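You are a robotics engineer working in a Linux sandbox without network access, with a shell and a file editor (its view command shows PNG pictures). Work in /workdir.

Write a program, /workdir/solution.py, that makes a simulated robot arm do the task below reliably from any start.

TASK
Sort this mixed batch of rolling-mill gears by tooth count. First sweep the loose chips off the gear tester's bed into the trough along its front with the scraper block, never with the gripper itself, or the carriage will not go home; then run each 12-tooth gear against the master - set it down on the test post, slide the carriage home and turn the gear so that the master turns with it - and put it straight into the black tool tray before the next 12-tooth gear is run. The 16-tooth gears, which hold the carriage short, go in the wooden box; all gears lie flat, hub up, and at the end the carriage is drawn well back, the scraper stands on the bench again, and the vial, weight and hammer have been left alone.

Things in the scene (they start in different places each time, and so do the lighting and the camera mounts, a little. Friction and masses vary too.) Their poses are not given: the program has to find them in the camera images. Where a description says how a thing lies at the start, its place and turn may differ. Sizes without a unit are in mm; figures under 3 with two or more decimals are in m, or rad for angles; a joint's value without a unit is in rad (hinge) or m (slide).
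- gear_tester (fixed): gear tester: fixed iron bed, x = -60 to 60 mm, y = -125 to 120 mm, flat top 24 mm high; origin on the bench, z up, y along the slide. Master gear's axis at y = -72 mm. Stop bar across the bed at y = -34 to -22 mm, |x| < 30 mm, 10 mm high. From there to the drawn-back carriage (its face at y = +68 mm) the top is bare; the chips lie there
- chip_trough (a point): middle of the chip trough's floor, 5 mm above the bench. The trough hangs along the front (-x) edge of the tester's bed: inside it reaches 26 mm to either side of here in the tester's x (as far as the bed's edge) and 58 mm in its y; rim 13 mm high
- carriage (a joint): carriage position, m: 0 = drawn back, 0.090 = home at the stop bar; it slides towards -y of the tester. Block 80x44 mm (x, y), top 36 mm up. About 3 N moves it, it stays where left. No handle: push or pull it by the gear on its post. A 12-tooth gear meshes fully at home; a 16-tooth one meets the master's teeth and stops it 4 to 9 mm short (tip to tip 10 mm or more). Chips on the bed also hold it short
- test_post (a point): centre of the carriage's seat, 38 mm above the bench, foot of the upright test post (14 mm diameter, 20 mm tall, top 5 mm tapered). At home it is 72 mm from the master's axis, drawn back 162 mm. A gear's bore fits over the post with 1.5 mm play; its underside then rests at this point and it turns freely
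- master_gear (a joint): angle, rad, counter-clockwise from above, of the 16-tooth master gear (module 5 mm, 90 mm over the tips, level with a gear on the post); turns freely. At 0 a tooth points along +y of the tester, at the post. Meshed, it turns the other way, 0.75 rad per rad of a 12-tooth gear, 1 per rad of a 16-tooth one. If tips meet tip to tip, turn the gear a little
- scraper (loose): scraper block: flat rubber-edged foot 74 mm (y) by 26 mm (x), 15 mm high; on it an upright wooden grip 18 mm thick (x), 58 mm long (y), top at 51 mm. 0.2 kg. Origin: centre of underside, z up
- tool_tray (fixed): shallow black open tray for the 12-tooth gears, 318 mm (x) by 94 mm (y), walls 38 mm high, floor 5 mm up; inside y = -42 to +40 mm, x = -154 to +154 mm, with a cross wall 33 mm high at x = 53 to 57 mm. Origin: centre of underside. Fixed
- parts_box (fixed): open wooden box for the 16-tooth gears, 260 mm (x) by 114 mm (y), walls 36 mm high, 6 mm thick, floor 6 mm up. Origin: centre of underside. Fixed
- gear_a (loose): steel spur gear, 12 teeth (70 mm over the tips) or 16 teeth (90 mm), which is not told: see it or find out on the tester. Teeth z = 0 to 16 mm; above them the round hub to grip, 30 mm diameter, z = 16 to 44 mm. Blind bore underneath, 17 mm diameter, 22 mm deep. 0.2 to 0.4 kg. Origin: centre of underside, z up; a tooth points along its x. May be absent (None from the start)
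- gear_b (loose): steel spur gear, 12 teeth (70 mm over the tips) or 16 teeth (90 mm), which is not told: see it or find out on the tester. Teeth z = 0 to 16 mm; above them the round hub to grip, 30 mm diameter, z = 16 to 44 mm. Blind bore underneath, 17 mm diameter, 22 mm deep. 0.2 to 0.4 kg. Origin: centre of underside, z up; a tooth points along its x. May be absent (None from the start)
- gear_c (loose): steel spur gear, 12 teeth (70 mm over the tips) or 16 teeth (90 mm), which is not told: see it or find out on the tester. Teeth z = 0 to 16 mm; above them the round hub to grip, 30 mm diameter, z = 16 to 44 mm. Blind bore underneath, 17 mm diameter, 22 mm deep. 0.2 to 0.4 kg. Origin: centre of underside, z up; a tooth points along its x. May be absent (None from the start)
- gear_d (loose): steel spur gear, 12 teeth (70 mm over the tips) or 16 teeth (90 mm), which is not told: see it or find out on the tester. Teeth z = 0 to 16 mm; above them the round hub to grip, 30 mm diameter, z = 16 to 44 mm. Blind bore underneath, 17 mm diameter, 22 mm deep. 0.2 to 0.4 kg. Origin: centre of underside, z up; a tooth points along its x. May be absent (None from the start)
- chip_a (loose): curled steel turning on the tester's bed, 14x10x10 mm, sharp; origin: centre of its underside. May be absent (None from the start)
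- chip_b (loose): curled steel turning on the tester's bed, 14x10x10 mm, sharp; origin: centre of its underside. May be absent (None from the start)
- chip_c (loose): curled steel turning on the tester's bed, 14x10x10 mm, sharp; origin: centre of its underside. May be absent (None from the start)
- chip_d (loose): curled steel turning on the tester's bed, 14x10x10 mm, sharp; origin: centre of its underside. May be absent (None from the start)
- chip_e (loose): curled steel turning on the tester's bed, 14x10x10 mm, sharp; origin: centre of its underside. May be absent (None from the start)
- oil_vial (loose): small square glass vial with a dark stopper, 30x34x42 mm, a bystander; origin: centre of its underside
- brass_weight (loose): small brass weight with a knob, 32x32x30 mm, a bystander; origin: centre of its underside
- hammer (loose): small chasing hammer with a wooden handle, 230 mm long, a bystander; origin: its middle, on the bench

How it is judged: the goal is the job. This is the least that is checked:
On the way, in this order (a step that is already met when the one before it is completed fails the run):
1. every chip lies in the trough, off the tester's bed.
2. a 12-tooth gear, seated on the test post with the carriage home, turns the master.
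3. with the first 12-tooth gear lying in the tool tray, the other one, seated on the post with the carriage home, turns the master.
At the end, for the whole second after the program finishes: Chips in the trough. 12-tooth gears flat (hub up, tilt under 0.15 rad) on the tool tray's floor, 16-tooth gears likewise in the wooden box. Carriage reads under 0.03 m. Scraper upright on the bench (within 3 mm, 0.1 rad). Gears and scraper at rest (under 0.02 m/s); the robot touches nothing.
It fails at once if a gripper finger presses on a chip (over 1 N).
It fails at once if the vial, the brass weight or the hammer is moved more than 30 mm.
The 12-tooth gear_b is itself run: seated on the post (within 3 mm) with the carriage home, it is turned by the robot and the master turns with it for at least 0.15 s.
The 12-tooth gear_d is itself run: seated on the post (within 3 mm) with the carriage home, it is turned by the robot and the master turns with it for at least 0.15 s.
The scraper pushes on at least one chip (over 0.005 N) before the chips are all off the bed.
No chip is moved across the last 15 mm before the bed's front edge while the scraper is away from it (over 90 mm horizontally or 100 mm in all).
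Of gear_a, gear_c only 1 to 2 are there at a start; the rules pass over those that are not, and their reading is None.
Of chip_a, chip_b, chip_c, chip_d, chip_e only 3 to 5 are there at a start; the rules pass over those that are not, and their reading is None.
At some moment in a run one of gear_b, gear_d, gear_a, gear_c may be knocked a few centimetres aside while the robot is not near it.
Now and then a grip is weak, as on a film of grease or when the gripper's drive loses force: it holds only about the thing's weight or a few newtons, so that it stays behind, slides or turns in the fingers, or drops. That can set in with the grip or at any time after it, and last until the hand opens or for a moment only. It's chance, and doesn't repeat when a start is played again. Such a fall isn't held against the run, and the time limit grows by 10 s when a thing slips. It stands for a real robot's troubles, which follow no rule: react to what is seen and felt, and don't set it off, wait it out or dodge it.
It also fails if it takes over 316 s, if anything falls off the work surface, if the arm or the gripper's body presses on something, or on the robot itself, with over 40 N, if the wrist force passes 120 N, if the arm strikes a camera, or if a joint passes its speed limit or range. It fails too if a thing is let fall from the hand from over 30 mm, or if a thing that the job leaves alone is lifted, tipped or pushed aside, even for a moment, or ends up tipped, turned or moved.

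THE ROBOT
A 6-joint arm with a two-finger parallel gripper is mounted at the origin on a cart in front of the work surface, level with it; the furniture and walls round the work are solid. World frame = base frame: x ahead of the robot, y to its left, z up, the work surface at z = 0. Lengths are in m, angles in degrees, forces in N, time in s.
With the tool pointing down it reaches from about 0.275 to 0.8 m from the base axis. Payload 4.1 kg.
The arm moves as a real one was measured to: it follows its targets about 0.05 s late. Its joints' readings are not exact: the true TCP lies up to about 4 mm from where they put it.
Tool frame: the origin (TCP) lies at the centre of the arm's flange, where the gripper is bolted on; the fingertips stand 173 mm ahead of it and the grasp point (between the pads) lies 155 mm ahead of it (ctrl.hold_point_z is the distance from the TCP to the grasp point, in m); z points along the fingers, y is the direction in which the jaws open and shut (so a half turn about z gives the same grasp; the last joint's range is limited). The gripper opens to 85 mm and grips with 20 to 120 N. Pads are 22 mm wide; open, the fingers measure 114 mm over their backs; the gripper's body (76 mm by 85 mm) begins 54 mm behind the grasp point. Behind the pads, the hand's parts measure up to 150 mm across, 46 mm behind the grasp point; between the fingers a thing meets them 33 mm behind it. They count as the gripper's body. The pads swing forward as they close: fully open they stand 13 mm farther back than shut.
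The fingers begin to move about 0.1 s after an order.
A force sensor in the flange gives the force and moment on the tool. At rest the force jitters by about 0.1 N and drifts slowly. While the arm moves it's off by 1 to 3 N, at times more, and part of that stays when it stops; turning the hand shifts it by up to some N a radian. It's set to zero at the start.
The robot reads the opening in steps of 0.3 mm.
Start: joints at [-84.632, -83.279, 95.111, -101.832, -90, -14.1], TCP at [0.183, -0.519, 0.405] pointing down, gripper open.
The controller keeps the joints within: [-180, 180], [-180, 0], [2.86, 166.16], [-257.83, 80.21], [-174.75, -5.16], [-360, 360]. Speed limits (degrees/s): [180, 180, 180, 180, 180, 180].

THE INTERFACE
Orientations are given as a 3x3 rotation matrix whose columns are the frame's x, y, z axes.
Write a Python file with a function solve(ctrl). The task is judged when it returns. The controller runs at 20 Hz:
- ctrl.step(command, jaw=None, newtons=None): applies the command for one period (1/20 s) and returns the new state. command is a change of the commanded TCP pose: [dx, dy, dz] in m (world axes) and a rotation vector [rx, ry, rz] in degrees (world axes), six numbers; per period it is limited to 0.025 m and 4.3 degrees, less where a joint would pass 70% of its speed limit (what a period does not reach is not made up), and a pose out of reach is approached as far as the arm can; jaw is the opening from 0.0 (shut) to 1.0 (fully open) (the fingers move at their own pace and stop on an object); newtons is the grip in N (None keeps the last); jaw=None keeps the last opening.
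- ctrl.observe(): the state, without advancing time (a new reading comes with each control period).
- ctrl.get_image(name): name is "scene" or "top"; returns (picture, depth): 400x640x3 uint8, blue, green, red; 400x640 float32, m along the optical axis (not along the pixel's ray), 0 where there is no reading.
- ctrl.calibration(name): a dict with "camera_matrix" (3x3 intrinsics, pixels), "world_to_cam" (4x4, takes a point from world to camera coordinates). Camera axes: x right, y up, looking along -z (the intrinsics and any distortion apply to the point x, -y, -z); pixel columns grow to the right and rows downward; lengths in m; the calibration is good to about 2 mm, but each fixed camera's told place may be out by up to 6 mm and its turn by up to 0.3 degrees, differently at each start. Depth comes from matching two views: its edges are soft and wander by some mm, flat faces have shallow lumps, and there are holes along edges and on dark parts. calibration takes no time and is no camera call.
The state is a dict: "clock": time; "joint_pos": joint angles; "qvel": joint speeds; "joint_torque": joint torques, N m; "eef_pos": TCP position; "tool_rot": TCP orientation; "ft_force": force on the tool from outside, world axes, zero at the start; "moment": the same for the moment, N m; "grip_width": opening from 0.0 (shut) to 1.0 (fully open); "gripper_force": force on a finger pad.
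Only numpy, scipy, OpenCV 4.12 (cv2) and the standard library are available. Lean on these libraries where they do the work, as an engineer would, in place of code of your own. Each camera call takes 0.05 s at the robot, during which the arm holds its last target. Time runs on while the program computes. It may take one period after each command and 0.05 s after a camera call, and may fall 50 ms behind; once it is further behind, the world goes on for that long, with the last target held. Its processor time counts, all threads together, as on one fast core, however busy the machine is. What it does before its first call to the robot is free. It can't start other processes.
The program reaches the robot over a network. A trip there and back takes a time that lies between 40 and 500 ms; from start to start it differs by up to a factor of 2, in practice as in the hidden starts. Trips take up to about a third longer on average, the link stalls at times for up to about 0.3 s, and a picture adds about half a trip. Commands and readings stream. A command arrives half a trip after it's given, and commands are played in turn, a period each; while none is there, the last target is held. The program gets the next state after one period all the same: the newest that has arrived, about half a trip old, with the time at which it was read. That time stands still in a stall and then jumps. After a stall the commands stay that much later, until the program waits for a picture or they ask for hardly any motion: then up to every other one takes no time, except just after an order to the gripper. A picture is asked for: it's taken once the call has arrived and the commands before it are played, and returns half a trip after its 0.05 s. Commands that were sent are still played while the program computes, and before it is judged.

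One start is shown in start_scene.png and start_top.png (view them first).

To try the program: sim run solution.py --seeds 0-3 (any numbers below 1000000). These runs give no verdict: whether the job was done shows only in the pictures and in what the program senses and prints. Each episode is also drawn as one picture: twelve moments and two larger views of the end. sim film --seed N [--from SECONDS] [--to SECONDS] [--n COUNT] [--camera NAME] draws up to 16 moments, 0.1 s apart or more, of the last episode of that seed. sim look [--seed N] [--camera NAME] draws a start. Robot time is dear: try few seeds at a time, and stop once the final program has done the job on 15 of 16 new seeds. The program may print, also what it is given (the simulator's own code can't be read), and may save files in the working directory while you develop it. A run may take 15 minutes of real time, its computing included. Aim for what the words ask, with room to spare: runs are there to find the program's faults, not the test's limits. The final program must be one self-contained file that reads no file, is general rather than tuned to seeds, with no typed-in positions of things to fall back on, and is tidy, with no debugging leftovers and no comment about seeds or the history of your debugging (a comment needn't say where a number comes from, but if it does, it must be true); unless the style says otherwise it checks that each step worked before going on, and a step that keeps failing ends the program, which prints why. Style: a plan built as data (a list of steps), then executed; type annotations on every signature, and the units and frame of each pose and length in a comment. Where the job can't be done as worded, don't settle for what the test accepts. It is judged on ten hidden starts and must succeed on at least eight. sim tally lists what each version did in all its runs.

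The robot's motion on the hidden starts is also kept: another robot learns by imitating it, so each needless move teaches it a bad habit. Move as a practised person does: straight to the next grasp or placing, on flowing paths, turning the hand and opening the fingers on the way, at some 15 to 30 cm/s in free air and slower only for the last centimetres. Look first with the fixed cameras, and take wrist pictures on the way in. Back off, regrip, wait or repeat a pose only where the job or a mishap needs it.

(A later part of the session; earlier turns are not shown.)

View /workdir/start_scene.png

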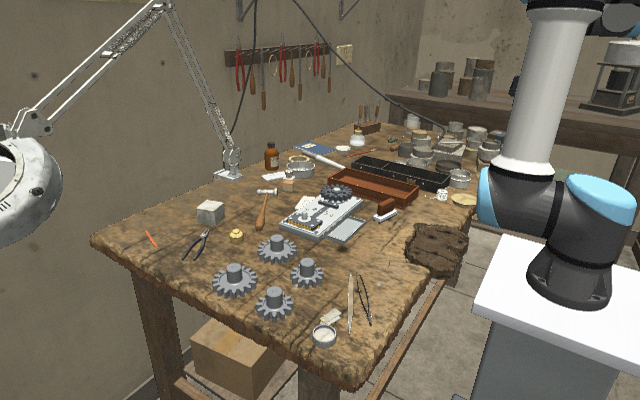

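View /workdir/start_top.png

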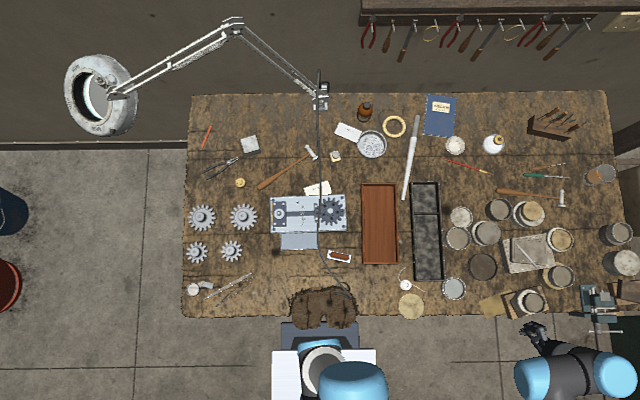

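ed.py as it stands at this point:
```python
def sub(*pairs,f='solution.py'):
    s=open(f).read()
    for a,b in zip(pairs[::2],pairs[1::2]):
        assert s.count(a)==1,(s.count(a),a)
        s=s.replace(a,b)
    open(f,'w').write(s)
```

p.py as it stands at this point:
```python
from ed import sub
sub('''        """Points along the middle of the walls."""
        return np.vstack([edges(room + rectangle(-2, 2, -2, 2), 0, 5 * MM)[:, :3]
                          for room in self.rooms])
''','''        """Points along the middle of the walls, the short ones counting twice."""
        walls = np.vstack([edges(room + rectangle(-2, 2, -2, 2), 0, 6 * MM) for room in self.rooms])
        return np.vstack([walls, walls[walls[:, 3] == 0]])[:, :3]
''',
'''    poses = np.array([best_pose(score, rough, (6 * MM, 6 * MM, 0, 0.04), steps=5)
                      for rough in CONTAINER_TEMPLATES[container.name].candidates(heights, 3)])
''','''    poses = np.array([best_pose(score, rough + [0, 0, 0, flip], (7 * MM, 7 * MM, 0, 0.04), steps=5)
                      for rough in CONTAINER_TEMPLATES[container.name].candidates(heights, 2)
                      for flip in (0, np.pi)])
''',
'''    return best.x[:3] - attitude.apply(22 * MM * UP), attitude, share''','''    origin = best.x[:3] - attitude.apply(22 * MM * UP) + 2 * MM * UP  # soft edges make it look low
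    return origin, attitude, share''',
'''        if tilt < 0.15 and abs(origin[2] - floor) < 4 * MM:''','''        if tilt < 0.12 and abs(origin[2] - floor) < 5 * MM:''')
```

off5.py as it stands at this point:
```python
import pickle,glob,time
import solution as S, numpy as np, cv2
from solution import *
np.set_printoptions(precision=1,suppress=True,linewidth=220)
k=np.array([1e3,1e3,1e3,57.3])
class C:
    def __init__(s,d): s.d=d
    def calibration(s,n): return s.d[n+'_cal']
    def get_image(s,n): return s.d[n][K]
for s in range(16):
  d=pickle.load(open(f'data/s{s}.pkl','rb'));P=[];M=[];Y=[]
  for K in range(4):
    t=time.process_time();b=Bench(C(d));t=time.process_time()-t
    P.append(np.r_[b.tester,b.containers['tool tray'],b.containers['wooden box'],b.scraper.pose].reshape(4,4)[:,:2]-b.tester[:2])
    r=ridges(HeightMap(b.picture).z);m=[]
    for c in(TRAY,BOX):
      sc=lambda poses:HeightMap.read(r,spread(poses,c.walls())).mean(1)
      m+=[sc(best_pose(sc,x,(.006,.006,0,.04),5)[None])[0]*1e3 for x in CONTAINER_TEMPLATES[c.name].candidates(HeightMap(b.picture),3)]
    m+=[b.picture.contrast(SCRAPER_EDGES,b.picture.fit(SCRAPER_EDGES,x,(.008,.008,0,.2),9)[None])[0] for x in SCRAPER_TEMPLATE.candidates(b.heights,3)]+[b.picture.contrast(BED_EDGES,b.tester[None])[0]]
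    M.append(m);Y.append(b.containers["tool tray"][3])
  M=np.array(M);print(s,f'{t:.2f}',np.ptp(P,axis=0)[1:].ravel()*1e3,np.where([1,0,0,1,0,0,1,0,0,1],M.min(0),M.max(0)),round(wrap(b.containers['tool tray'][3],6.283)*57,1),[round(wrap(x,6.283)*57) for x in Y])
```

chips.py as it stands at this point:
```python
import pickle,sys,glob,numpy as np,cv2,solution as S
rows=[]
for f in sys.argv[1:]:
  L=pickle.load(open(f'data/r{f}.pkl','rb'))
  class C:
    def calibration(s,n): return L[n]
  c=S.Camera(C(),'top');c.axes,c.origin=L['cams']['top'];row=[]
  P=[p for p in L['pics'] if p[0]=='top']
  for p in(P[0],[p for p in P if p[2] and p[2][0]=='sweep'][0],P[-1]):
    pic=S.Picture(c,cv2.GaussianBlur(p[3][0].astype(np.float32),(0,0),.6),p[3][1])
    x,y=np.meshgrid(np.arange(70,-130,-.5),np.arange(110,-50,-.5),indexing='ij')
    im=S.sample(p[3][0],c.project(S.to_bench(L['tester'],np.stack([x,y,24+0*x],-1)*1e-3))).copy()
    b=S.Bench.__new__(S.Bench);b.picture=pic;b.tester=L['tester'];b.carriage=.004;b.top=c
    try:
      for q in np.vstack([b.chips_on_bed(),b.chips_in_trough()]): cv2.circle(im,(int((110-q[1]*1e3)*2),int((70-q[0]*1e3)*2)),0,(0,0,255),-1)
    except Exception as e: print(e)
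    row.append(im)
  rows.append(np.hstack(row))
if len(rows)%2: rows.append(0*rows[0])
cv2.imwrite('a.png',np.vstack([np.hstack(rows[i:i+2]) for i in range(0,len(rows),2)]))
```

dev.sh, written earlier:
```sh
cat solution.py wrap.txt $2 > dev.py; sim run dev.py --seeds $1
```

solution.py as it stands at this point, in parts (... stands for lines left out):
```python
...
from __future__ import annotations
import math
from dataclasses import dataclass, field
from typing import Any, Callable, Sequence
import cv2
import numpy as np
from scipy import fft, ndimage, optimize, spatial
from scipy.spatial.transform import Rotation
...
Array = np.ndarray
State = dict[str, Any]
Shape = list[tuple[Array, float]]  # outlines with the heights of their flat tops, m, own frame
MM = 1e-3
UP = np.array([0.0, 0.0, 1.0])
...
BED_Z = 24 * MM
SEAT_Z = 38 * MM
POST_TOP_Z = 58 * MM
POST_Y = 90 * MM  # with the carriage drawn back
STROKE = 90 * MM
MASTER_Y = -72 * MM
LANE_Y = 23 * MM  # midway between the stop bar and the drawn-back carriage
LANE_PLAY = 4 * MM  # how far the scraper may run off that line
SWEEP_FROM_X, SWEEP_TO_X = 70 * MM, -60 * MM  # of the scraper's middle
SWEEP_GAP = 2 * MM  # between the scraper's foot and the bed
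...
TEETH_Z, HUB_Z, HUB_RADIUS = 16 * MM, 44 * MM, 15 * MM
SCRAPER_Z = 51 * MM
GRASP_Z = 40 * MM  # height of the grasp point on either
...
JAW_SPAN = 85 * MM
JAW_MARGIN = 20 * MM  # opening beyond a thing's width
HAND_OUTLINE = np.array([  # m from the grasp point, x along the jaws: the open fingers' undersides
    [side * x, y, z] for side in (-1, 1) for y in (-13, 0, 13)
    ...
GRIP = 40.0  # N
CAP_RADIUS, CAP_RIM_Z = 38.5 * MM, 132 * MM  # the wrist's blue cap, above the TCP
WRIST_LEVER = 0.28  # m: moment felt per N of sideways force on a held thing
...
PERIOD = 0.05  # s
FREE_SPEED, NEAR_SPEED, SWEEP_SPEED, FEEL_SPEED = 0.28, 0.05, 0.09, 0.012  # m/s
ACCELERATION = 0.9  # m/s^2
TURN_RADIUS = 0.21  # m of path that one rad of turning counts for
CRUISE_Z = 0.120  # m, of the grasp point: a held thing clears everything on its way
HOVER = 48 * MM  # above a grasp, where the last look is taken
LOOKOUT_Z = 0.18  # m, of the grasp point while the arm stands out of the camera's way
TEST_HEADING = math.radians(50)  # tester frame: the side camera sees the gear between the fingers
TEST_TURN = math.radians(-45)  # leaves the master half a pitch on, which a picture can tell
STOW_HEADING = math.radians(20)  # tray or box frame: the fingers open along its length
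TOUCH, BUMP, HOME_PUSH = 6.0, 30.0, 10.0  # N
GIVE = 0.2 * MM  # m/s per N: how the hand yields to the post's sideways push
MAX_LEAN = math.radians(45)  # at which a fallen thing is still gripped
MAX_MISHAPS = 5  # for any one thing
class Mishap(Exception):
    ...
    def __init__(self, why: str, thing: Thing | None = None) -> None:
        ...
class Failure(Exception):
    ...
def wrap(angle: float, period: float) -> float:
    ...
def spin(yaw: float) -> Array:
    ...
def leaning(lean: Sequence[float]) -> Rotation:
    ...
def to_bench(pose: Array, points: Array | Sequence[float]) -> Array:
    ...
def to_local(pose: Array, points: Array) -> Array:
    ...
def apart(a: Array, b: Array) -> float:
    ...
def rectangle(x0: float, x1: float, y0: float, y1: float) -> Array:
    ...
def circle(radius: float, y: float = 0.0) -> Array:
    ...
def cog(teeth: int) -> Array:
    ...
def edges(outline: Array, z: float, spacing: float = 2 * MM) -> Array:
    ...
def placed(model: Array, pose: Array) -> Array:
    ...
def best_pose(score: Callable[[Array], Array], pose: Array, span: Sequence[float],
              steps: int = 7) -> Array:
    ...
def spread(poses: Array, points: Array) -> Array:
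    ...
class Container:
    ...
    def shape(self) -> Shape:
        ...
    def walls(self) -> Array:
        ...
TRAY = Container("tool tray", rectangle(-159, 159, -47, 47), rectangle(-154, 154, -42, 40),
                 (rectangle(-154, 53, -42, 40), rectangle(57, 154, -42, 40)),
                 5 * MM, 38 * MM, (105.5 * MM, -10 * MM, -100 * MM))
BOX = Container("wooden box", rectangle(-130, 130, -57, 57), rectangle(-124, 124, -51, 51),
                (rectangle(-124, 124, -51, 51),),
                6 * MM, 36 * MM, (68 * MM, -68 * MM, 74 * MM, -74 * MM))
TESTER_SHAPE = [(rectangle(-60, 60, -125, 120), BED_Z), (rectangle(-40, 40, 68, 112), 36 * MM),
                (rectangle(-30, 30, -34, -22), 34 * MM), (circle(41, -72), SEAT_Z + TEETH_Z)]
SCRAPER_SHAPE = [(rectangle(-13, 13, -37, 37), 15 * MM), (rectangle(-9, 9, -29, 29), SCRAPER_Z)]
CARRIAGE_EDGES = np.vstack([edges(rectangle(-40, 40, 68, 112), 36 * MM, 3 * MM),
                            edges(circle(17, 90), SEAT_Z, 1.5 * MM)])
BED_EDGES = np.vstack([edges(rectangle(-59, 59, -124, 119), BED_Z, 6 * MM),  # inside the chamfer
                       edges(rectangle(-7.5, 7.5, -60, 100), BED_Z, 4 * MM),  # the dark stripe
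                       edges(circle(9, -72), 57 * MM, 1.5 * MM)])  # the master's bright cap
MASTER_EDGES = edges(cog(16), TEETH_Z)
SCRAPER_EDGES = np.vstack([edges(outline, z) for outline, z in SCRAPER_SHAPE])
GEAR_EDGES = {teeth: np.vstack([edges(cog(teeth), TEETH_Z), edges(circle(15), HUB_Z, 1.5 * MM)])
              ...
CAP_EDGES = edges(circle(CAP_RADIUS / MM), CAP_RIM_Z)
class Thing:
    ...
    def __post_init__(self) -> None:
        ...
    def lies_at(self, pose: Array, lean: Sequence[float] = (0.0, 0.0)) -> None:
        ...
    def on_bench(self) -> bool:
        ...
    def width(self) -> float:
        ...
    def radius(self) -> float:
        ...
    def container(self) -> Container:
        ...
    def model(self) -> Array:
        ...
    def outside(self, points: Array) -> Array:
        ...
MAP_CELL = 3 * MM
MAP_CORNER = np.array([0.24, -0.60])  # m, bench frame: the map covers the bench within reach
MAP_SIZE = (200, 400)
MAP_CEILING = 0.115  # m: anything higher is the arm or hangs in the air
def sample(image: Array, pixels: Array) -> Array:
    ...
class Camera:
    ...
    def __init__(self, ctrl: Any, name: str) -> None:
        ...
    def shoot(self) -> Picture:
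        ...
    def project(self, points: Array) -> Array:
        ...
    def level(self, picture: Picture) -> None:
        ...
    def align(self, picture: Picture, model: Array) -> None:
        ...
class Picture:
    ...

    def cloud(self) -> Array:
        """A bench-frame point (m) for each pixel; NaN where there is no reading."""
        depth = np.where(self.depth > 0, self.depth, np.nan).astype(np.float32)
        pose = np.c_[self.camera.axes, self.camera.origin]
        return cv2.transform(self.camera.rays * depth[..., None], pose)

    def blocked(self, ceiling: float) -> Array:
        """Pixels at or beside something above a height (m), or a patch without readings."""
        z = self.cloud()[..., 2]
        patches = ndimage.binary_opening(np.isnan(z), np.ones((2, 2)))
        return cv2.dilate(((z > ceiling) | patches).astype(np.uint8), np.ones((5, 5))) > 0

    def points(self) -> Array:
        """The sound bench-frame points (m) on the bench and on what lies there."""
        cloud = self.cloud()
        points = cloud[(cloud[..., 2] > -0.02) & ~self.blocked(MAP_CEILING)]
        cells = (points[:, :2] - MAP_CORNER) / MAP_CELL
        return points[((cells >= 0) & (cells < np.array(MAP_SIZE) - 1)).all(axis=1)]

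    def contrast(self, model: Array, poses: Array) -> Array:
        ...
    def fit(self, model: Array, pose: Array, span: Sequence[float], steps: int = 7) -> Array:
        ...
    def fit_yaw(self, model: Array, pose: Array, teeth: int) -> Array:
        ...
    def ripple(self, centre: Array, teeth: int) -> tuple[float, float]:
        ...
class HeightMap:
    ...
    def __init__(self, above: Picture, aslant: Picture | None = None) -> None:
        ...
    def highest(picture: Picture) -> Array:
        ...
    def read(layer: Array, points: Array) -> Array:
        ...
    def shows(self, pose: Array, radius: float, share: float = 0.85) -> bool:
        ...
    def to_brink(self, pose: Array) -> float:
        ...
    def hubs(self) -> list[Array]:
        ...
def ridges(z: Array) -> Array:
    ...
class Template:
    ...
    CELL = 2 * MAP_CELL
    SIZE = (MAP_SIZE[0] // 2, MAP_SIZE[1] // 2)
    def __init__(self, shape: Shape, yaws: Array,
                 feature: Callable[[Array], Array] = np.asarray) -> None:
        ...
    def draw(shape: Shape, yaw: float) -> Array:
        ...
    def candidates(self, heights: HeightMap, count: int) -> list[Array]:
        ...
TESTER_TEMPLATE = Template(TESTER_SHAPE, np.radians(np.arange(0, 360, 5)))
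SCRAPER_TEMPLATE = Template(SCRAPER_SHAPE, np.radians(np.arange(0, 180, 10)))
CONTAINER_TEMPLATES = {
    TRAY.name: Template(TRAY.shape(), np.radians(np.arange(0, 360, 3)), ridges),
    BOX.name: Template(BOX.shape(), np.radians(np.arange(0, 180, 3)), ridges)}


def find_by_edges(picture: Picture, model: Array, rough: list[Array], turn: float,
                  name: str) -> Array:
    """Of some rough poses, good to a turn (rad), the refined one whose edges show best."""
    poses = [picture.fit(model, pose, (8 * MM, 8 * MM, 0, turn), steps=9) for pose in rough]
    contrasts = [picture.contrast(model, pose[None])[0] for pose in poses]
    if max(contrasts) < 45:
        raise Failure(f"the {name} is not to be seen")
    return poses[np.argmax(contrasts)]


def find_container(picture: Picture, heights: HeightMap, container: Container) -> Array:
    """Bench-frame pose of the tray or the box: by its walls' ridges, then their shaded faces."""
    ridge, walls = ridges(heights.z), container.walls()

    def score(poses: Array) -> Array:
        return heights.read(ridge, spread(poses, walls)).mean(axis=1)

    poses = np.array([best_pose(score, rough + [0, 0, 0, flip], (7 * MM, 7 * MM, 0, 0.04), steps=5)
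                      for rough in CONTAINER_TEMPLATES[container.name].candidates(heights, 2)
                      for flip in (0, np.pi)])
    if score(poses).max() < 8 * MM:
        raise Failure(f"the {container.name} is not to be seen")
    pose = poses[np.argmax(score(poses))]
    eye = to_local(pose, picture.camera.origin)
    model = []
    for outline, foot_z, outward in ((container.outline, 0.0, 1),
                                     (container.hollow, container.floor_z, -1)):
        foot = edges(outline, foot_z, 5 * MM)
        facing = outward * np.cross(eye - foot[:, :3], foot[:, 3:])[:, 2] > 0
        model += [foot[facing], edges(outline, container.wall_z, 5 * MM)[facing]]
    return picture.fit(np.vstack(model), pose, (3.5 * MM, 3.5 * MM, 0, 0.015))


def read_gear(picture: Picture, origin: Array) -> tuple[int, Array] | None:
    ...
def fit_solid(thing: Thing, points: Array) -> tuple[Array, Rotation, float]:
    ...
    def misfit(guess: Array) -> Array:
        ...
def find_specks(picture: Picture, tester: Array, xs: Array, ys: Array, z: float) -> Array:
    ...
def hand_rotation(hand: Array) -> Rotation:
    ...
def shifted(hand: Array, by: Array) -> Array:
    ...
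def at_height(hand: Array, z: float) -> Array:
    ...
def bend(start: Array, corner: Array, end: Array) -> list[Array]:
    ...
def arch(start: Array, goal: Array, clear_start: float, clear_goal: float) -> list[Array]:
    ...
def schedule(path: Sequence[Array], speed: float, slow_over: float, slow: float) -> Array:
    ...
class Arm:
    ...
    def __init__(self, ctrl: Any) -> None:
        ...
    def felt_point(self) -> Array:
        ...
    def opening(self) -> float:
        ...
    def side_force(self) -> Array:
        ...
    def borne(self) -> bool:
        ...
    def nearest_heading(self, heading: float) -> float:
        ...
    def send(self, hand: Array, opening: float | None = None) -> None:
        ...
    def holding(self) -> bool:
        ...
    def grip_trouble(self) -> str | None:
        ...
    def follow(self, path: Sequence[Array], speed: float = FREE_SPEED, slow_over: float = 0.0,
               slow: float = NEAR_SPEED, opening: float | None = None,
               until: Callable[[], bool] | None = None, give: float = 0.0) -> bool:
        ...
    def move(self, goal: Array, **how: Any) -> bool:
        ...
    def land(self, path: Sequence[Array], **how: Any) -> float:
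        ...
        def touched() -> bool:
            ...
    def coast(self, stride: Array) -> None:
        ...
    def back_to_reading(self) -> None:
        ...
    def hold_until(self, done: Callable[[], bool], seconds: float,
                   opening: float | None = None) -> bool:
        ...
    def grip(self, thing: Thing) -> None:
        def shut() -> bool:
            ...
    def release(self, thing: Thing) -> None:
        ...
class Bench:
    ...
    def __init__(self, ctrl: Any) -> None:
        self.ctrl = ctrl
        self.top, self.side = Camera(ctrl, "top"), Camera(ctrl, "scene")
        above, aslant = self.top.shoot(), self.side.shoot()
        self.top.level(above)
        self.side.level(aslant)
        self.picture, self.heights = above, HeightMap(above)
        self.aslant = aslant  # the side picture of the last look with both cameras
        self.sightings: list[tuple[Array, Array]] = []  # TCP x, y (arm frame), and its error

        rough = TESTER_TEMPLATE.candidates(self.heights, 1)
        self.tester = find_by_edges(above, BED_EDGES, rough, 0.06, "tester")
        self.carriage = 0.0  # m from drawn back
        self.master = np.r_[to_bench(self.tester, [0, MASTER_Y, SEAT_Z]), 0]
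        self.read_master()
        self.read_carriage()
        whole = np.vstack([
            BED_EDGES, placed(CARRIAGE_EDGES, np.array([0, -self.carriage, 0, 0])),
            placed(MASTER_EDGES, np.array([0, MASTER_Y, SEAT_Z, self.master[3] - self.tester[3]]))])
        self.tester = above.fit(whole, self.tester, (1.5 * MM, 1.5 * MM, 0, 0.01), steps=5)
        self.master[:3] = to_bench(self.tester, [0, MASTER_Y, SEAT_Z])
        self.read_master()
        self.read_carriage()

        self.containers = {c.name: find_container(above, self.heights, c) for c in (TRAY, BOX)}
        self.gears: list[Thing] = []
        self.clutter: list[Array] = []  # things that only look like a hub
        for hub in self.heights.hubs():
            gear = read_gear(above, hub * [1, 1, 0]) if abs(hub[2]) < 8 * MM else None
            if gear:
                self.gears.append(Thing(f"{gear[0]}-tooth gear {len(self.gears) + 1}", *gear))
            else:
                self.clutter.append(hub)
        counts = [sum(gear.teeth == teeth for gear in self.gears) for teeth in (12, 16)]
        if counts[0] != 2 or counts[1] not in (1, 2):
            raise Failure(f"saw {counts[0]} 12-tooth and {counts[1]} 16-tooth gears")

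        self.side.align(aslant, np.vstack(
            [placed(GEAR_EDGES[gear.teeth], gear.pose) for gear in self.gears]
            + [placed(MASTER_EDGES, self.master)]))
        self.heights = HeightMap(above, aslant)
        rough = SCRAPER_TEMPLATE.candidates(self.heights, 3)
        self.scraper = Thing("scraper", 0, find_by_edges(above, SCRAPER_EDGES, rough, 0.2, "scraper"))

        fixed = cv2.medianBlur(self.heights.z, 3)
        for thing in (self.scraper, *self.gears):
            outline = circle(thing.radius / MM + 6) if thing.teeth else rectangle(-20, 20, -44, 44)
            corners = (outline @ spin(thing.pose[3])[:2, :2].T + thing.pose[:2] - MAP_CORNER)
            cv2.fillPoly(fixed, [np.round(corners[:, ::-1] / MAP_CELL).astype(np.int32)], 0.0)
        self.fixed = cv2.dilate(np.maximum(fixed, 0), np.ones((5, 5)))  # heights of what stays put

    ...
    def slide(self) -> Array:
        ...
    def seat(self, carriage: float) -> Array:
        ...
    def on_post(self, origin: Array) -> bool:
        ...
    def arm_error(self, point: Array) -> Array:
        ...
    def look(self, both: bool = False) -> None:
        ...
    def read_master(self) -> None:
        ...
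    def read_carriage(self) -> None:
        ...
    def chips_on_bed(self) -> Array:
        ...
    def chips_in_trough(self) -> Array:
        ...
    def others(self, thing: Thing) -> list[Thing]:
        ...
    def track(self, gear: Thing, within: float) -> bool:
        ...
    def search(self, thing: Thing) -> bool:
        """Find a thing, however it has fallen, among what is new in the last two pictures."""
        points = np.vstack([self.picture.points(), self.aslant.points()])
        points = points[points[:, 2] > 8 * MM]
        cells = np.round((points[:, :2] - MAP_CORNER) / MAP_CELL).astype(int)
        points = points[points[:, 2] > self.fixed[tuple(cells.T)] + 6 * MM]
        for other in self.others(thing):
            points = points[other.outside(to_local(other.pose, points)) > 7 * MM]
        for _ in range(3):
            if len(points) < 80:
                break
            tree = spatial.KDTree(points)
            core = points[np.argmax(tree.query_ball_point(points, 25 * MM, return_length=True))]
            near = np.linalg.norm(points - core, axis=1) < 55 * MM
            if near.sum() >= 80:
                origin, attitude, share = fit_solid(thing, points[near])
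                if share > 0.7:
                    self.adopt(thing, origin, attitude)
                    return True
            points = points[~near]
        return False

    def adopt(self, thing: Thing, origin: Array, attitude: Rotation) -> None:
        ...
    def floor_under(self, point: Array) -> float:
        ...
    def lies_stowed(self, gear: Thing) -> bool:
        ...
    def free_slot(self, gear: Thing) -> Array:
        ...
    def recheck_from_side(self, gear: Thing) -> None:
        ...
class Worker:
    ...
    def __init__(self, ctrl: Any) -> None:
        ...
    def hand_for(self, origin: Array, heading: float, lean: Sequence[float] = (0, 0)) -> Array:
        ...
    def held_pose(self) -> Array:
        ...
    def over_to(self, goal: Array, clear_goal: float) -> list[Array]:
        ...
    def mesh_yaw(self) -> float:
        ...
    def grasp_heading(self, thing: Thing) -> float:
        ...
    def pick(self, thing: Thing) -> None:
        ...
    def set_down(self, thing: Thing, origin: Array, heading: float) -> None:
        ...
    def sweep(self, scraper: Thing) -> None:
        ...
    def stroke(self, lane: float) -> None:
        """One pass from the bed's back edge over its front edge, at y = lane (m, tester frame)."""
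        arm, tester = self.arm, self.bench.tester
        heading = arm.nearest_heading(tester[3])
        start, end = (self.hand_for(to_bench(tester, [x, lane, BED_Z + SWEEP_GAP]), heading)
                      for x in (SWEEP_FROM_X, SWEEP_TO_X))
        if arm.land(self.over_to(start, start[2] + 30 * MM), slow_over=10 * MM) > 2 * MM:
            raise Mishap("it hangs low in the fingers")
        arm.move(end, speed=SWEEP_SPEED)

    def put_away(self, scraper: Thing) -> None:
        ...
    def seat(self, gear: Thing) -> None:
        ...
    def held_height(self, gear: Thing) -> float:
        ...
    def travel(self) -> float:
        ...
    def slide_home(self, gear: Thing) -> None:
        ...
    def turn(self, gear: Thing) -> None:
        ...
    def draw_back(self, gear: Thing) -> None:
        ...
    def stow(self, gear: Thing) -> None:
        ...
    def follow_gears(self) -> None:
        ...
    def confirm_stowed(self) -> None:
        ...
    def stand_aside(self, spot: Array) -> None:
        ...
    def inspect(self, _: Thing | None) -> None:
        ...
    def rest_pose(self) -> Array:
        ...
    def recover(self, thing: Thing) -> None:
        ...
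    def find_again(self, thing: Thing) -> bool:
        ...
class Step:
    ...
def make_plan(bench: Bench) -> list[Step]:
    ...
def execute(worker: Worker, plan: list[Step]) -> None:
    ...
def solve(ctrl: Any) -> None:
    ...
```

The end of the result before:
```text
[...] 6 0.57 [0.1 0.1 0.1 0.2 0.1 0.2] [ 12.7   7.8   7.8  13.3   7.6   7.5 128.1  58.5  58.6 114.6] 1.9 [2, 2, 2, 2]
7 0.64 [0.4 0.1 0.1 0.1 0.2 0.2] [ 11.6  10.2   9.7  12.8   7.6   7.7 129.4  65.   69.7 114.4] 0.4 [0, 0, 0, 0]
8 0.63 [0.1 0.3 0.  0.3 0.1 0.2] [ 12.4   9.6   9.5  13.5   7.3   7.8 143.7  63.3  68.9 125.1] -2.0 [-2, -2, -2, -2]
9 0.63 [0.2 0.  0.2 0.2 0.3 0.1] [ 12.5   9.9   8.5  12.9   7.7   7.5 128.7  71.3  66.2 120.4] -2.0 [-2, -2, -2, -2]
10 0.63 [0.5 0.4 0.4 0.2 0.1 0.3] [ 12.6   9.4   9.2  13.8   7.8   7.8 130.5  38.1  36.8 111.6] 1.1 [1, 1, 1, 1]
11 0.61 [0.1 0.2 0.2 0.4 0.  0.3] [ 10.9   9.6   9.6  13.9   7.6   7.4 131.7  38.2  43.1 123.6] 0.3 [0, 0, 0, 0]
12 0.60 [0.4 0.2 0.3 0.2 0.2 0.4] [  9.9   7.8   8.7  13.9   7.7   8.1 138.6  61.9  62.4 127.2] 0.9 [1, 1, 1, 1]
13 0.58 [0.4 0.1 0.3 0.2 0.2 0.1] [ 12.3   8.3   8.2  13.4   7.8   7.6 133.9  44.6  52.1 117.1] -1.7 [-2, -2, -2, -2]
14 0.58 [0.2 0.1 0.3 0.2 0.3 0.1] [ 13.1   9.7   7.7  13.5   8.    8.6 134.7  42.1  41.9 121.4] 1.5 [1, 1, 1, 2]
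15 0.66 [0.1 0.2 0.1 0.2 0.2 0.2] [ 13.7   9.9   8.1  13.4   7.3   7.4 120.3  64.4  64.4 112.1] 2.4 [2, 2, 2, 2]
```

```bash
cd /workdir; cat > p.py <<'E'
from ed import sub
s=open('solution.py').read()
def between(a,b): 
    i=s.index(a); return s[i:s.index(b,i)]
sub(between('    def blocked(','    def points('),'''    def blocked(self, ceiling: float) -> Array:
        """Pixels at or beside something above a height (m) and the holes along its edges."""
        z = self.cloud()[..., 2]
        high = z > ceiling
        count, patches = cv2.connectedComponents((high | np.isnan(z)).astype(np.uint8))
        overhead = np.bincount(patches[high], minlength=count) > 0
        return cv2.dilate(overhead[patches].astype(np.uint8), np.ones((5, 5))) > 0

''',
between('def find_by_edges','def find_container'),'''def find_by_edges(pictures: list[Picture], model: Array, rough: list[Array], turn: float,
                  name: str) -> Array:
    """Of some rough poses, good to a turn (rad), the refined one whose edges show best."""
    def score(poses: Array) -> Array:
        return np.mean([picture.contrast(model, poses) for picture in pictures], axis=0)

    poses = [best_pose(score, pose, (9 * MM, 9 * MM, 0, turn), steps=9) for pose in rough]
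    scores = [score(pose[None])[0] for pose in poses]
    if max(scores) < 45:
        raise Failure(f"the {name} is not to be seen")
    return poses[np.argmax(scores)]


''','find_by_edges(above, BED','find_by_edges([above], BED',
'''candidates(self.heights, 3)
        self.scraper = Thing("scraper", 0, find_by_edges(above, SCRAPER_EDGES, rough, 0.2, "scraper"))''','''candidates(self.heights, 2)
        pose = find_by_edges([above, aslant], SCRAPER_EDGES, rough, 0.2, "scraper")
        self.scraper = Thing("scraper", 0, pose)''')
E
python3 p.py; python3 off5.py; python3 off6.py 21850,25.1,16,474,392 42066,18.1,16,532,373 42066,48.5,12,610,228 42066,32.7,12,610,228 47403,67.2,16,461,273;python3 chips.py 44430 56126 45467 50644 47291 15260 21850 42066 47403 34654
```

View /workdir/a.png

```text
0 0.64 [0.5 0.2 0.1 0.1 0.2 0.3] [ 12.8   9.9   7.3  13.5   7.4   7.5 137.3  51.8  48.9 125.4] -0.9 [-1, -1, -1, -1]
1 0.63 [0.1 0.1 0.3 0.1 0.3 0.2] [ 11.2   9.5   9.3  13.2   7.8   7.8 124.1  40.8  36.7 106.1] 1.3 [1, 1, 1, 1]
2 0.65 [0.2 0.2 0.1 0.3 0.3 0.3] [ 13.5   7.7   9.8  13.9   7.4   7.3 137.6  61.1  70.9 129.7] 1.9 [2, 2, 2, 2]
3 0.69 [0.4 0.2 0.2 0.2 0.1 0.1] [ 11.5   8.1  10.   13.7   8.    8.1 132.9  60.7  56.3 121.6] 0.7 [1, 1, 1, 1]
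4 0.63 [0.2 0.2 0.1 0.2 0.2 0.2] [  9.9   7.1   8.3  13.8   8.3   8.1 133.1  61.7  61.5 116.3] -1.0 [-1, -1, -1, -1]
5 0.81 [0.4 0.1 0.2 0.3 0.1 0.3] [ 11.9   7.7   7.9  13.5   7.4   7.5 107.5  65.5  68.7 109.1] 0.2 [0, 0, 0, 0]
6 0.59 [0.1 0.1 0.1 0.3 0.2 0.2] [ 12.7   7.8   7.8  13.3   7.6   7.5 128.1  58.5  58.6 114.6] 1.9 [2, 2, 2, 2]
7 0.64 [0.3 0.1 0.1 0.1 0.3 0.3] [ 11.8  10.3  10.3  12.8   7.6   7.7 129.4  65.   69.7 114.6] 0.4 [0, 0, 0, 0]
8 0.57 [0.3 0.1 0.1 0.2 0.3 0.2] [ 13.    9.6   9.5  13.5   7.3   7.8 143.7  63.3  68.9 125.4] -2.0 [-2, -2, -2, -2]
9 0.69 [0.2 0.1 0.1 0.  0.3 0.1] [ 13.   10.    8.9  12.9   7.7   7.5 128.7  71.3  66.2 120.2] -2.1 [-2, -2, -2, -2]
10 0.63 [0.2 0.2 0.2 0.2 0.3 0.2] [ 13.    9.4   8.   13.8   7.8   7.8 130.5  38.1  36.8 111.3] 1.1 [1, 1, 1, 1]
11 0.63 [0.2 0.1 0.3 0.2 0.2 0.2] [ 10.9   7.3   9.6  13.9   7.6   7.4 131.7  38.2  43.1 123.5] 0.3 [0, 0, 0, 0]
12 0.66 [0.3 0.3 0.4 0.3 0.3 0.5] [ 10.6   7.9   8.7  13.9   7.7   8.1 138.6  62.4  61.7 127.3] 0.9 [1, 1, 1, 1]
13 0.60 [0.3 0.2 0.1 0.2 0.4 0.2] [ 12.3   8.3   8.3  13.4   7.8   7.6 133.9  44.6  52.1 117.2] -1.7 [-2, -2, -2, -2]
14 0.51 [0.3 0.4 0.2 0.3 0.2 0.6] [ 13.1   9.7   7.7  13.5   8.    8.6 134.7  42.1  41.9 121.2] 1.5 [1, 1, 1, 2]
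15 0.57 [0.1 0.2 0.2 0.1 0.1 0.6] [ 13.7   9.7  10.   13.4   7.3   7.4 120.3  64.4  64.4 111.9] 2.4 [2, 2, 2, 2]
    fit 1220 [510.   93.8  22.7] 25.0 0.9
21850,25.1,16,474,392 True [512.   92.9  22.7  55.7] [ -3.4 -24.4] 0.31
    fit 813 [567.5  64.9  21.6] 0.0 0.93
42066,18.1,16,532,373 True [569.6  65.3  24.   -3.2] [0. 0.] 0.27
    fit 468 [731.6 -61.1  16. ] 14.0 0.61
    fit 211 [784.2 -84.7  19.2] 17.0 0.73
42066,48.5,12,610,228 True [788.9 -89.4  19.2 -27.5] [-13.4  10.1] 0.44
    fit 674 [563.3 130.1  37.6] 1.0 0.9
42066,32.7,12,610,228 True [564.9 130.7  38.   95.3] [0. 0.] 0.25
    fit 886 [417.8  18.   11. ] 16.0 0.87
47403,67.2,16,461,273 True [415.2  18.   11.  102. ] [ -0.1 -16.2] 0.33
the arm hides the tester
```

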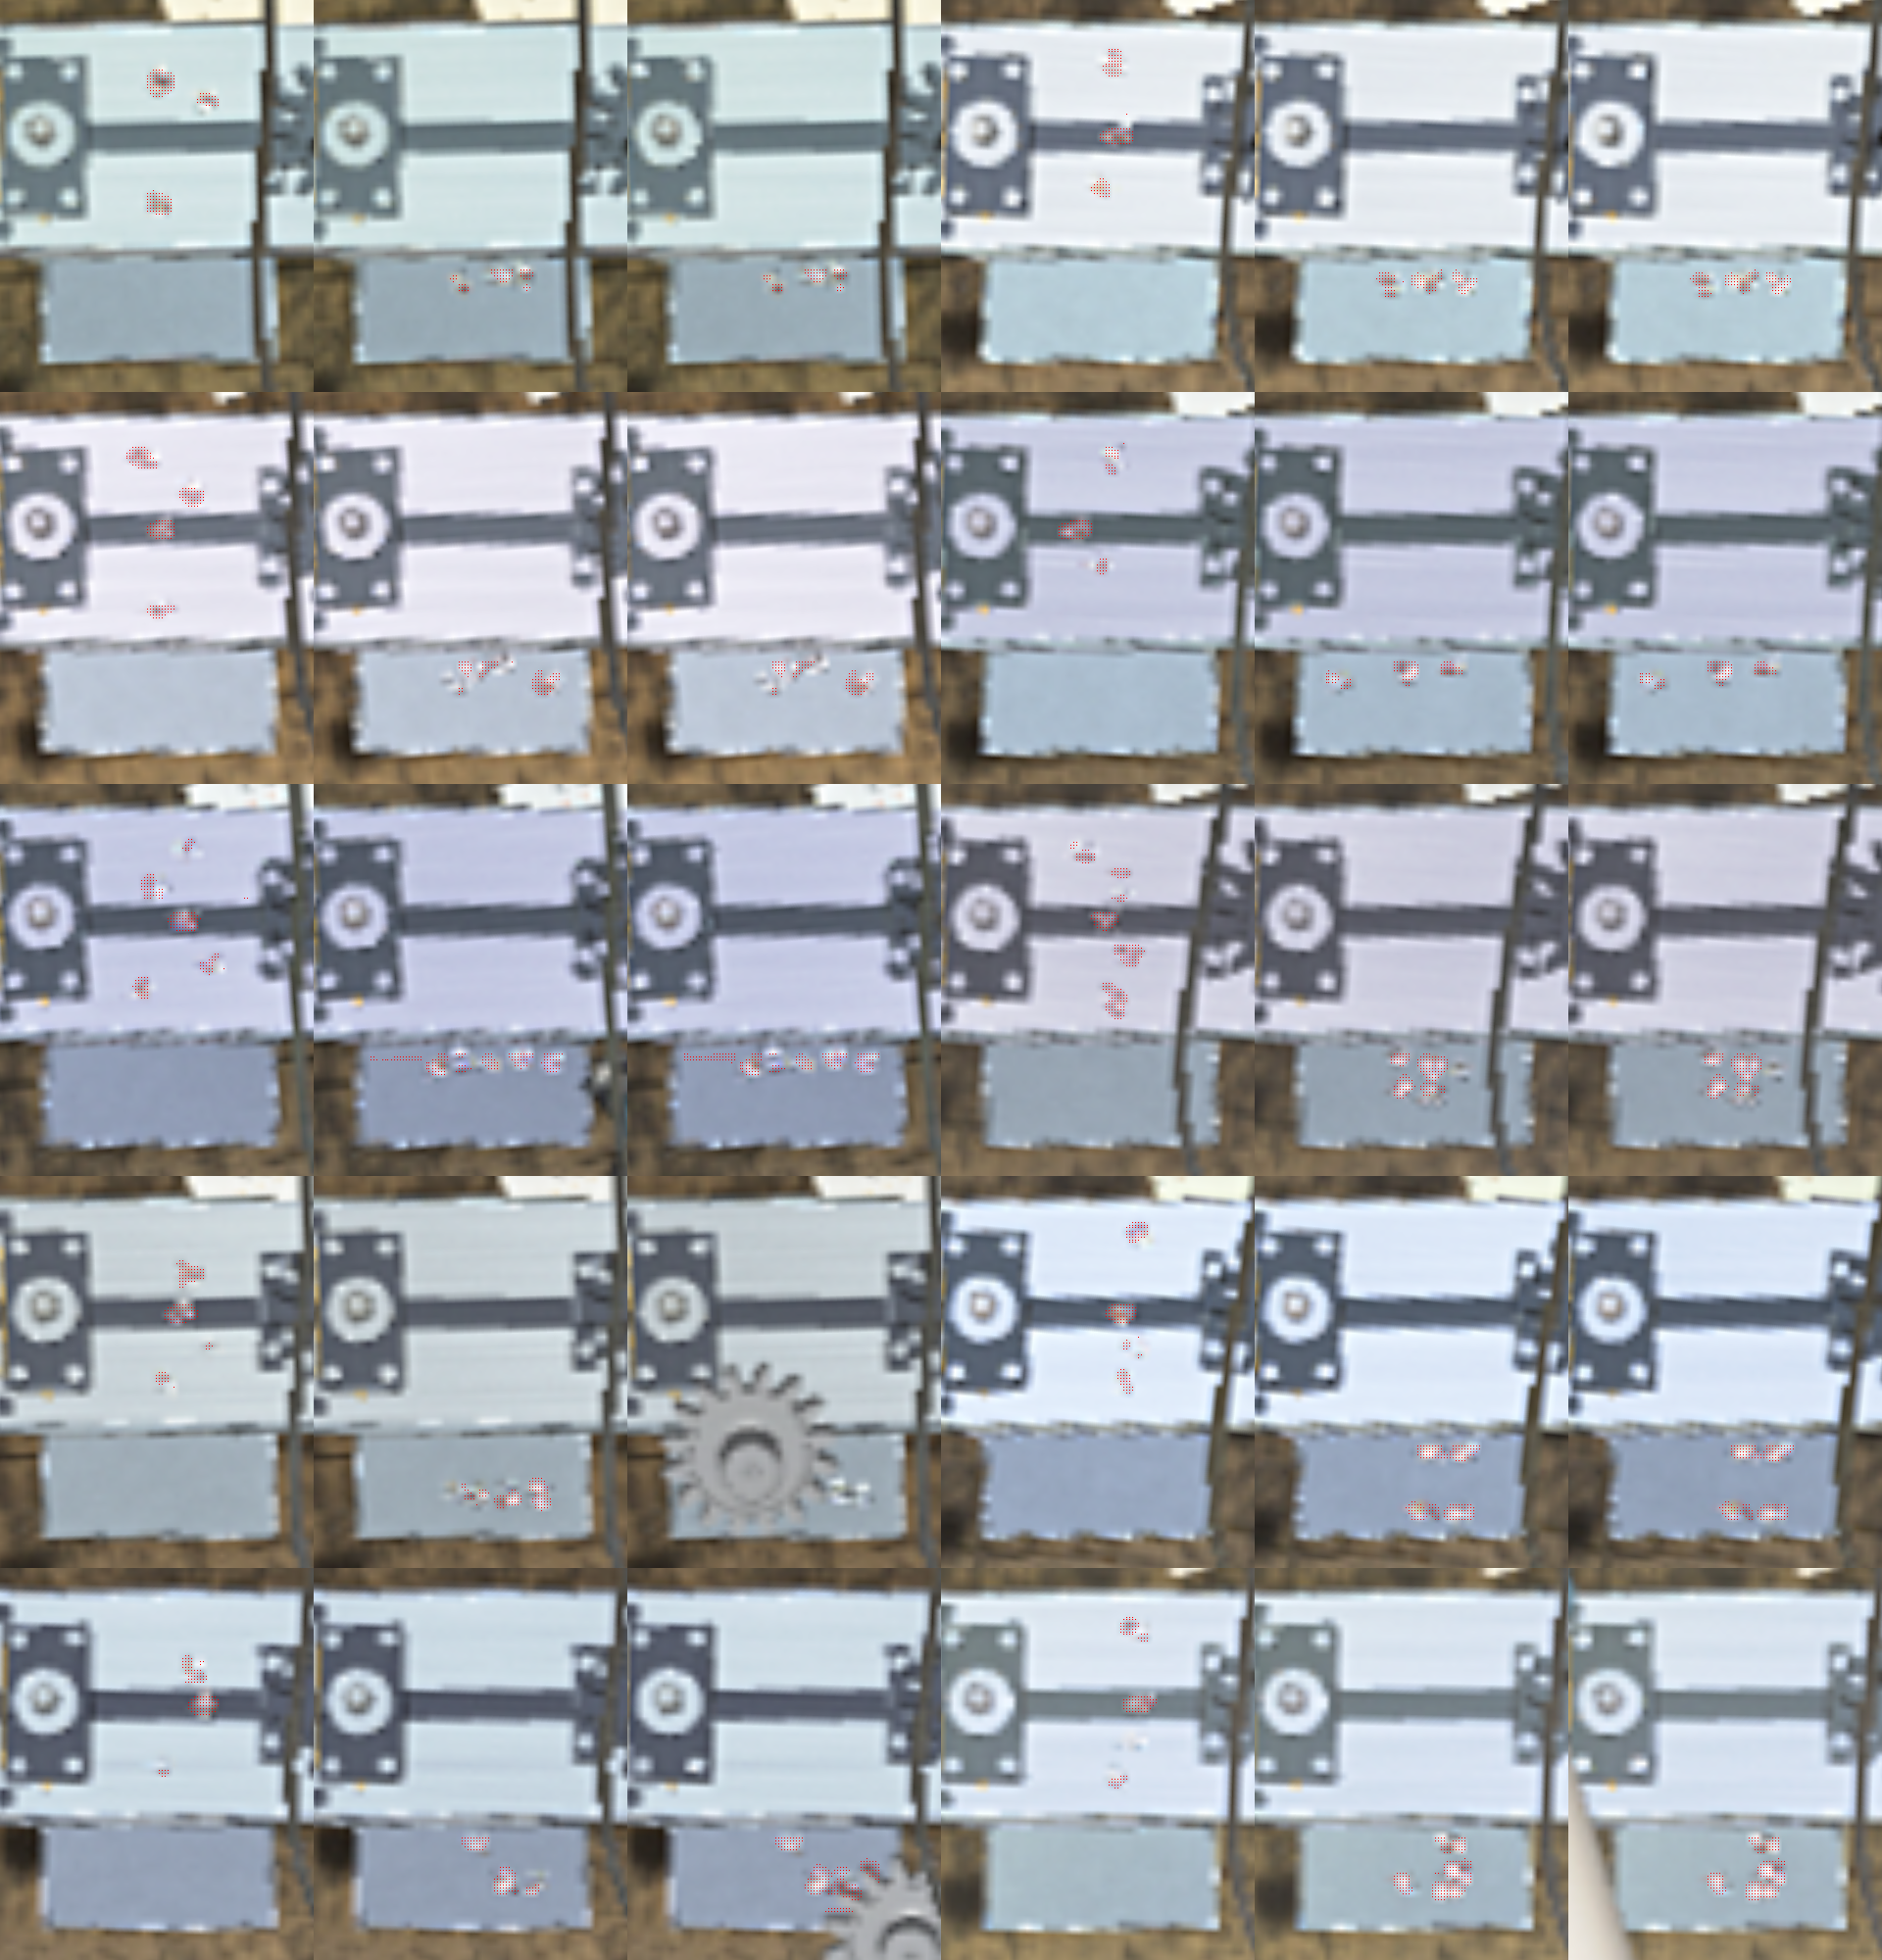

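```bash
cd /workdir; cat > p.py <<'E'
from ed import sub
sub('arm.move(end, speed=SWEEP_SPEED)','arm.move(end, speed=SWEEP_SPEED, slow_over=35 * MM)  # or chips tumble over the rim',
'if len(points) < 80:','if len(points) < 200:','near.sum() >= 80','near.sum() >= 200','share > 0.7:','share > 0.77:',
'< 8 * MM:\n        raise Failure(f"the {container','< 7 * MM:\n        raise Failure(f"the {container')
E
python3 p.py
cat > inj1.txt <<'E'

import random as _r
_done=set();_at={}
def _inject(s,jaw,n):
    cur=_L.get('cur');k=len(_L['steps'])-_L.get('t0',0)
    if s.force:
        s.force-=1
        return (0.0 if s.force==0 else s.wide),n
    if cur and cur[0] in('stow','seat','sweep') and cur[1] not in _done and _L['w'].arm.held:
        t=_at.setdefault(cur,{'stow':_r.randint(12,48),'seat':_r.randint(12,70),'sweep':_r.randint(10,130)}[cur[0]])
        if k==t:
            s.force=3;s.wide=(_L['w'].arm.held.width+.004)/.085;_done.add(cur[1]);print('DROP',cur,(_L['w'].arm.hand[:3]*1e3).round());return s.wide,n
    return jaw,n
E
sh dev.sh 9-12 inj1.txt
```

```text
seed 9: ran (38.14 s, 1.1 s of it while the program computed)
  peaks (forces smoothed over 0.04 s; joint_speed as a share of its limit): {'wrist_N': 14.94, 'joint_speed': 0.25}
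  printed:
    DROP ('sweep', 'scraper') [429. -61.  45.]
    scraper: the grip is weak (during sweep)
    DROP ('stow', '12-tooth gear 2') [554. -34. 120.]
    12-tooth gear 2: it slipped out of the fingers (during stow)
    Stopped: the 12-tooth gear 2 is lost, or lies so that it cannot be gripped.
    id 47403
    in slots [[-71.8, 461.6, 0.0], [69.6, 169.8, 80.0], [46.1, 572.5, 0.0], [149.3, 436.6, 0.0]] car 0.0
    weak [('sweep', 9.5, 0), ('sweep', 9.7, 26), ('stow', 32.5, 0)]
    11.6 recover scraper [433.  -57.1   0.    5.2]
    36.3 recover 12-tooth gear 2 [ 581.2 -161.1   80.   -35.6]
seed 10: stopped at 55.63 s: the force at the wrist passed 120 N (55.63 s, 1.46 s of it while the program computed)
  peaks (forces smoothed over 0.04 s; joint_speed as a share of its limit): {'wrist_N': 121.19, 'joint_speed': 0.36}
  printed:
    DROP ('sweep', 'scraper') [427. -83.  83.]
    scraper: the grip is weak (during sweep)
    DROP ('stow', '16-tooth gear 1') [530. 120. 120.]
    16-tooth gear 1: it slipped out of the fingers (during stow)
    DROP ('stow', '12-tooth gear 3') [ 629. -323.   91.]
    DROP ('stow', '16-tooth gear 2') [ 497. -173.  107.]
    id 34654
    in slots [[68.5, -2.9, 6.0], [-97.8, 457.5, 0.0], [104.6, -0.5, 5.0], [83.0, 558.5, 0.0]] car 3.5
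    weak [('sweep', 9.9, 0), ('sweep', 10.1, 24), ('stow', 27.4, 0), ('stow', 48.3, 6)]
    12.0 recover scraper [427.3 -83.3   0.  -40.4]
    28.9 recover 16-tooth gear 1 [543.3  74.3  28.  -21.6]
seed 11: ran (37.12 s, 1.94 s of it while the program computed)
  peaks (forces smoothed over 0.04 s; joint_speed as a share of its limit): {'wrist_N': 108.31, 'joint_speed': 0.31}
  printed:
    DROP ('sweep', 'scraper') [518.  66.  66.]
    DROP ('stow', '16-tooth gear 2') [561.  19. 120.]
    16-tooth gear 2: it slipped out of the fingers (during stow)
    DROP ('stow', '16-tooth gear 1') [ 446. -237.  120.]
    16-tooth gear 1: it came down on something (during stow)
    Stopped: the 16-tooth gear 1 is lost, or lies so that it cannot be gripped.
    id 34354
    in slots [[-68.2, 9.1, 67.2], [77.2, 5.9, 6.0], [78.5, 422.8, 0.0], [166.4, 466.3, 0.0]] car 5.0
    weak [('sweep', 8.1, 0), ('sweep', 8.2, 4), ('stow', 16.5, 0), ('stow', 31.5, 0), ('stow', 31.6, 0)]
    18.1 recover 16-tooth gear 2 [557.2 -33.5  54.4 157. ]
    35.2 recover 16-tooth gear 1 [ 446.  -317.6   67.2   -4. ]
seed 12: ran (64.65 s, 1.97 s of it while the program computed)
  peaks (forces smoothed over 0.04 s; joint_speed as a share of its limit): {'wrist_N': 50.7, 'joint_speed': 0.7}
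  printed:
    DROP ('sweep', 'scraper') [562.  15. 120.]
    scraper: it hangs low in the fingers (during sweep)
    scraper: it came down on something
    DROP ('seat', '12-tooth gear 2') [573. 130.  79.]
    12-tooth gear 2: it does not lie as it was put down (during pick)
    DROP ('stow', '16-tooth gear 4') [593. 307. 118.]
    16-tooth gear 4: it slipped out of the fingers (during stow)
    16-tooth gear 4: the fingers did not close firmly on it (during pick)
    16-tooth gear 4: the fingers did not close firmly on it (during pick)
    Stopped: the 16-tooth gear 4 is lost, or lies so that it cannot be gripped.
    id 17410
    in slots [[-131.4, 441.3, 0.0], [104.2, 1.7, 5.0], [104.5, 579.6, 0.0], [-83.0, 379.9, 30.9]] car 0.5
    weak [('sweep', 4.7, 31), ('sweep', 4.8, 29), ('sweep', 5.0, 29), ('sweep', 5.1, 29), ('sweep', 5.3, 29), ('sweep', 5.4, 29), ('sweep', 5.6, 0), ('slide_home', 24.7, 0), ('stow', 44.8, 0), ('stow', 45.0, 0)]
    8.9 recover scraper [431.1 -51.2   0.   11.8]
    39.0 recover 12-tooth gear 2 [ 639.9 -316.3    5.     4.8]
    46.6 recover 16-tooth gear 4 [ 494.1  201.3   30.5 -172.1]
    53.1 recover 16-tooth gear 4 [ 494.2  201.6   30.9 -105. ]
    62.7 recover 16-tooth gear 4 [ 494.2  201.6   30.9 -105. ]
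seed 9 drawn, picture: /workdir/pics/film_34_9.png
seed 10 drawn, picture: /workdir/pics/film_34_10.png
seed 11 drawn, picture: /workdir/pics/film_34_11.png
seed 12 drawn, picture: /workdir/pics/film_34_12.png
4 run
```

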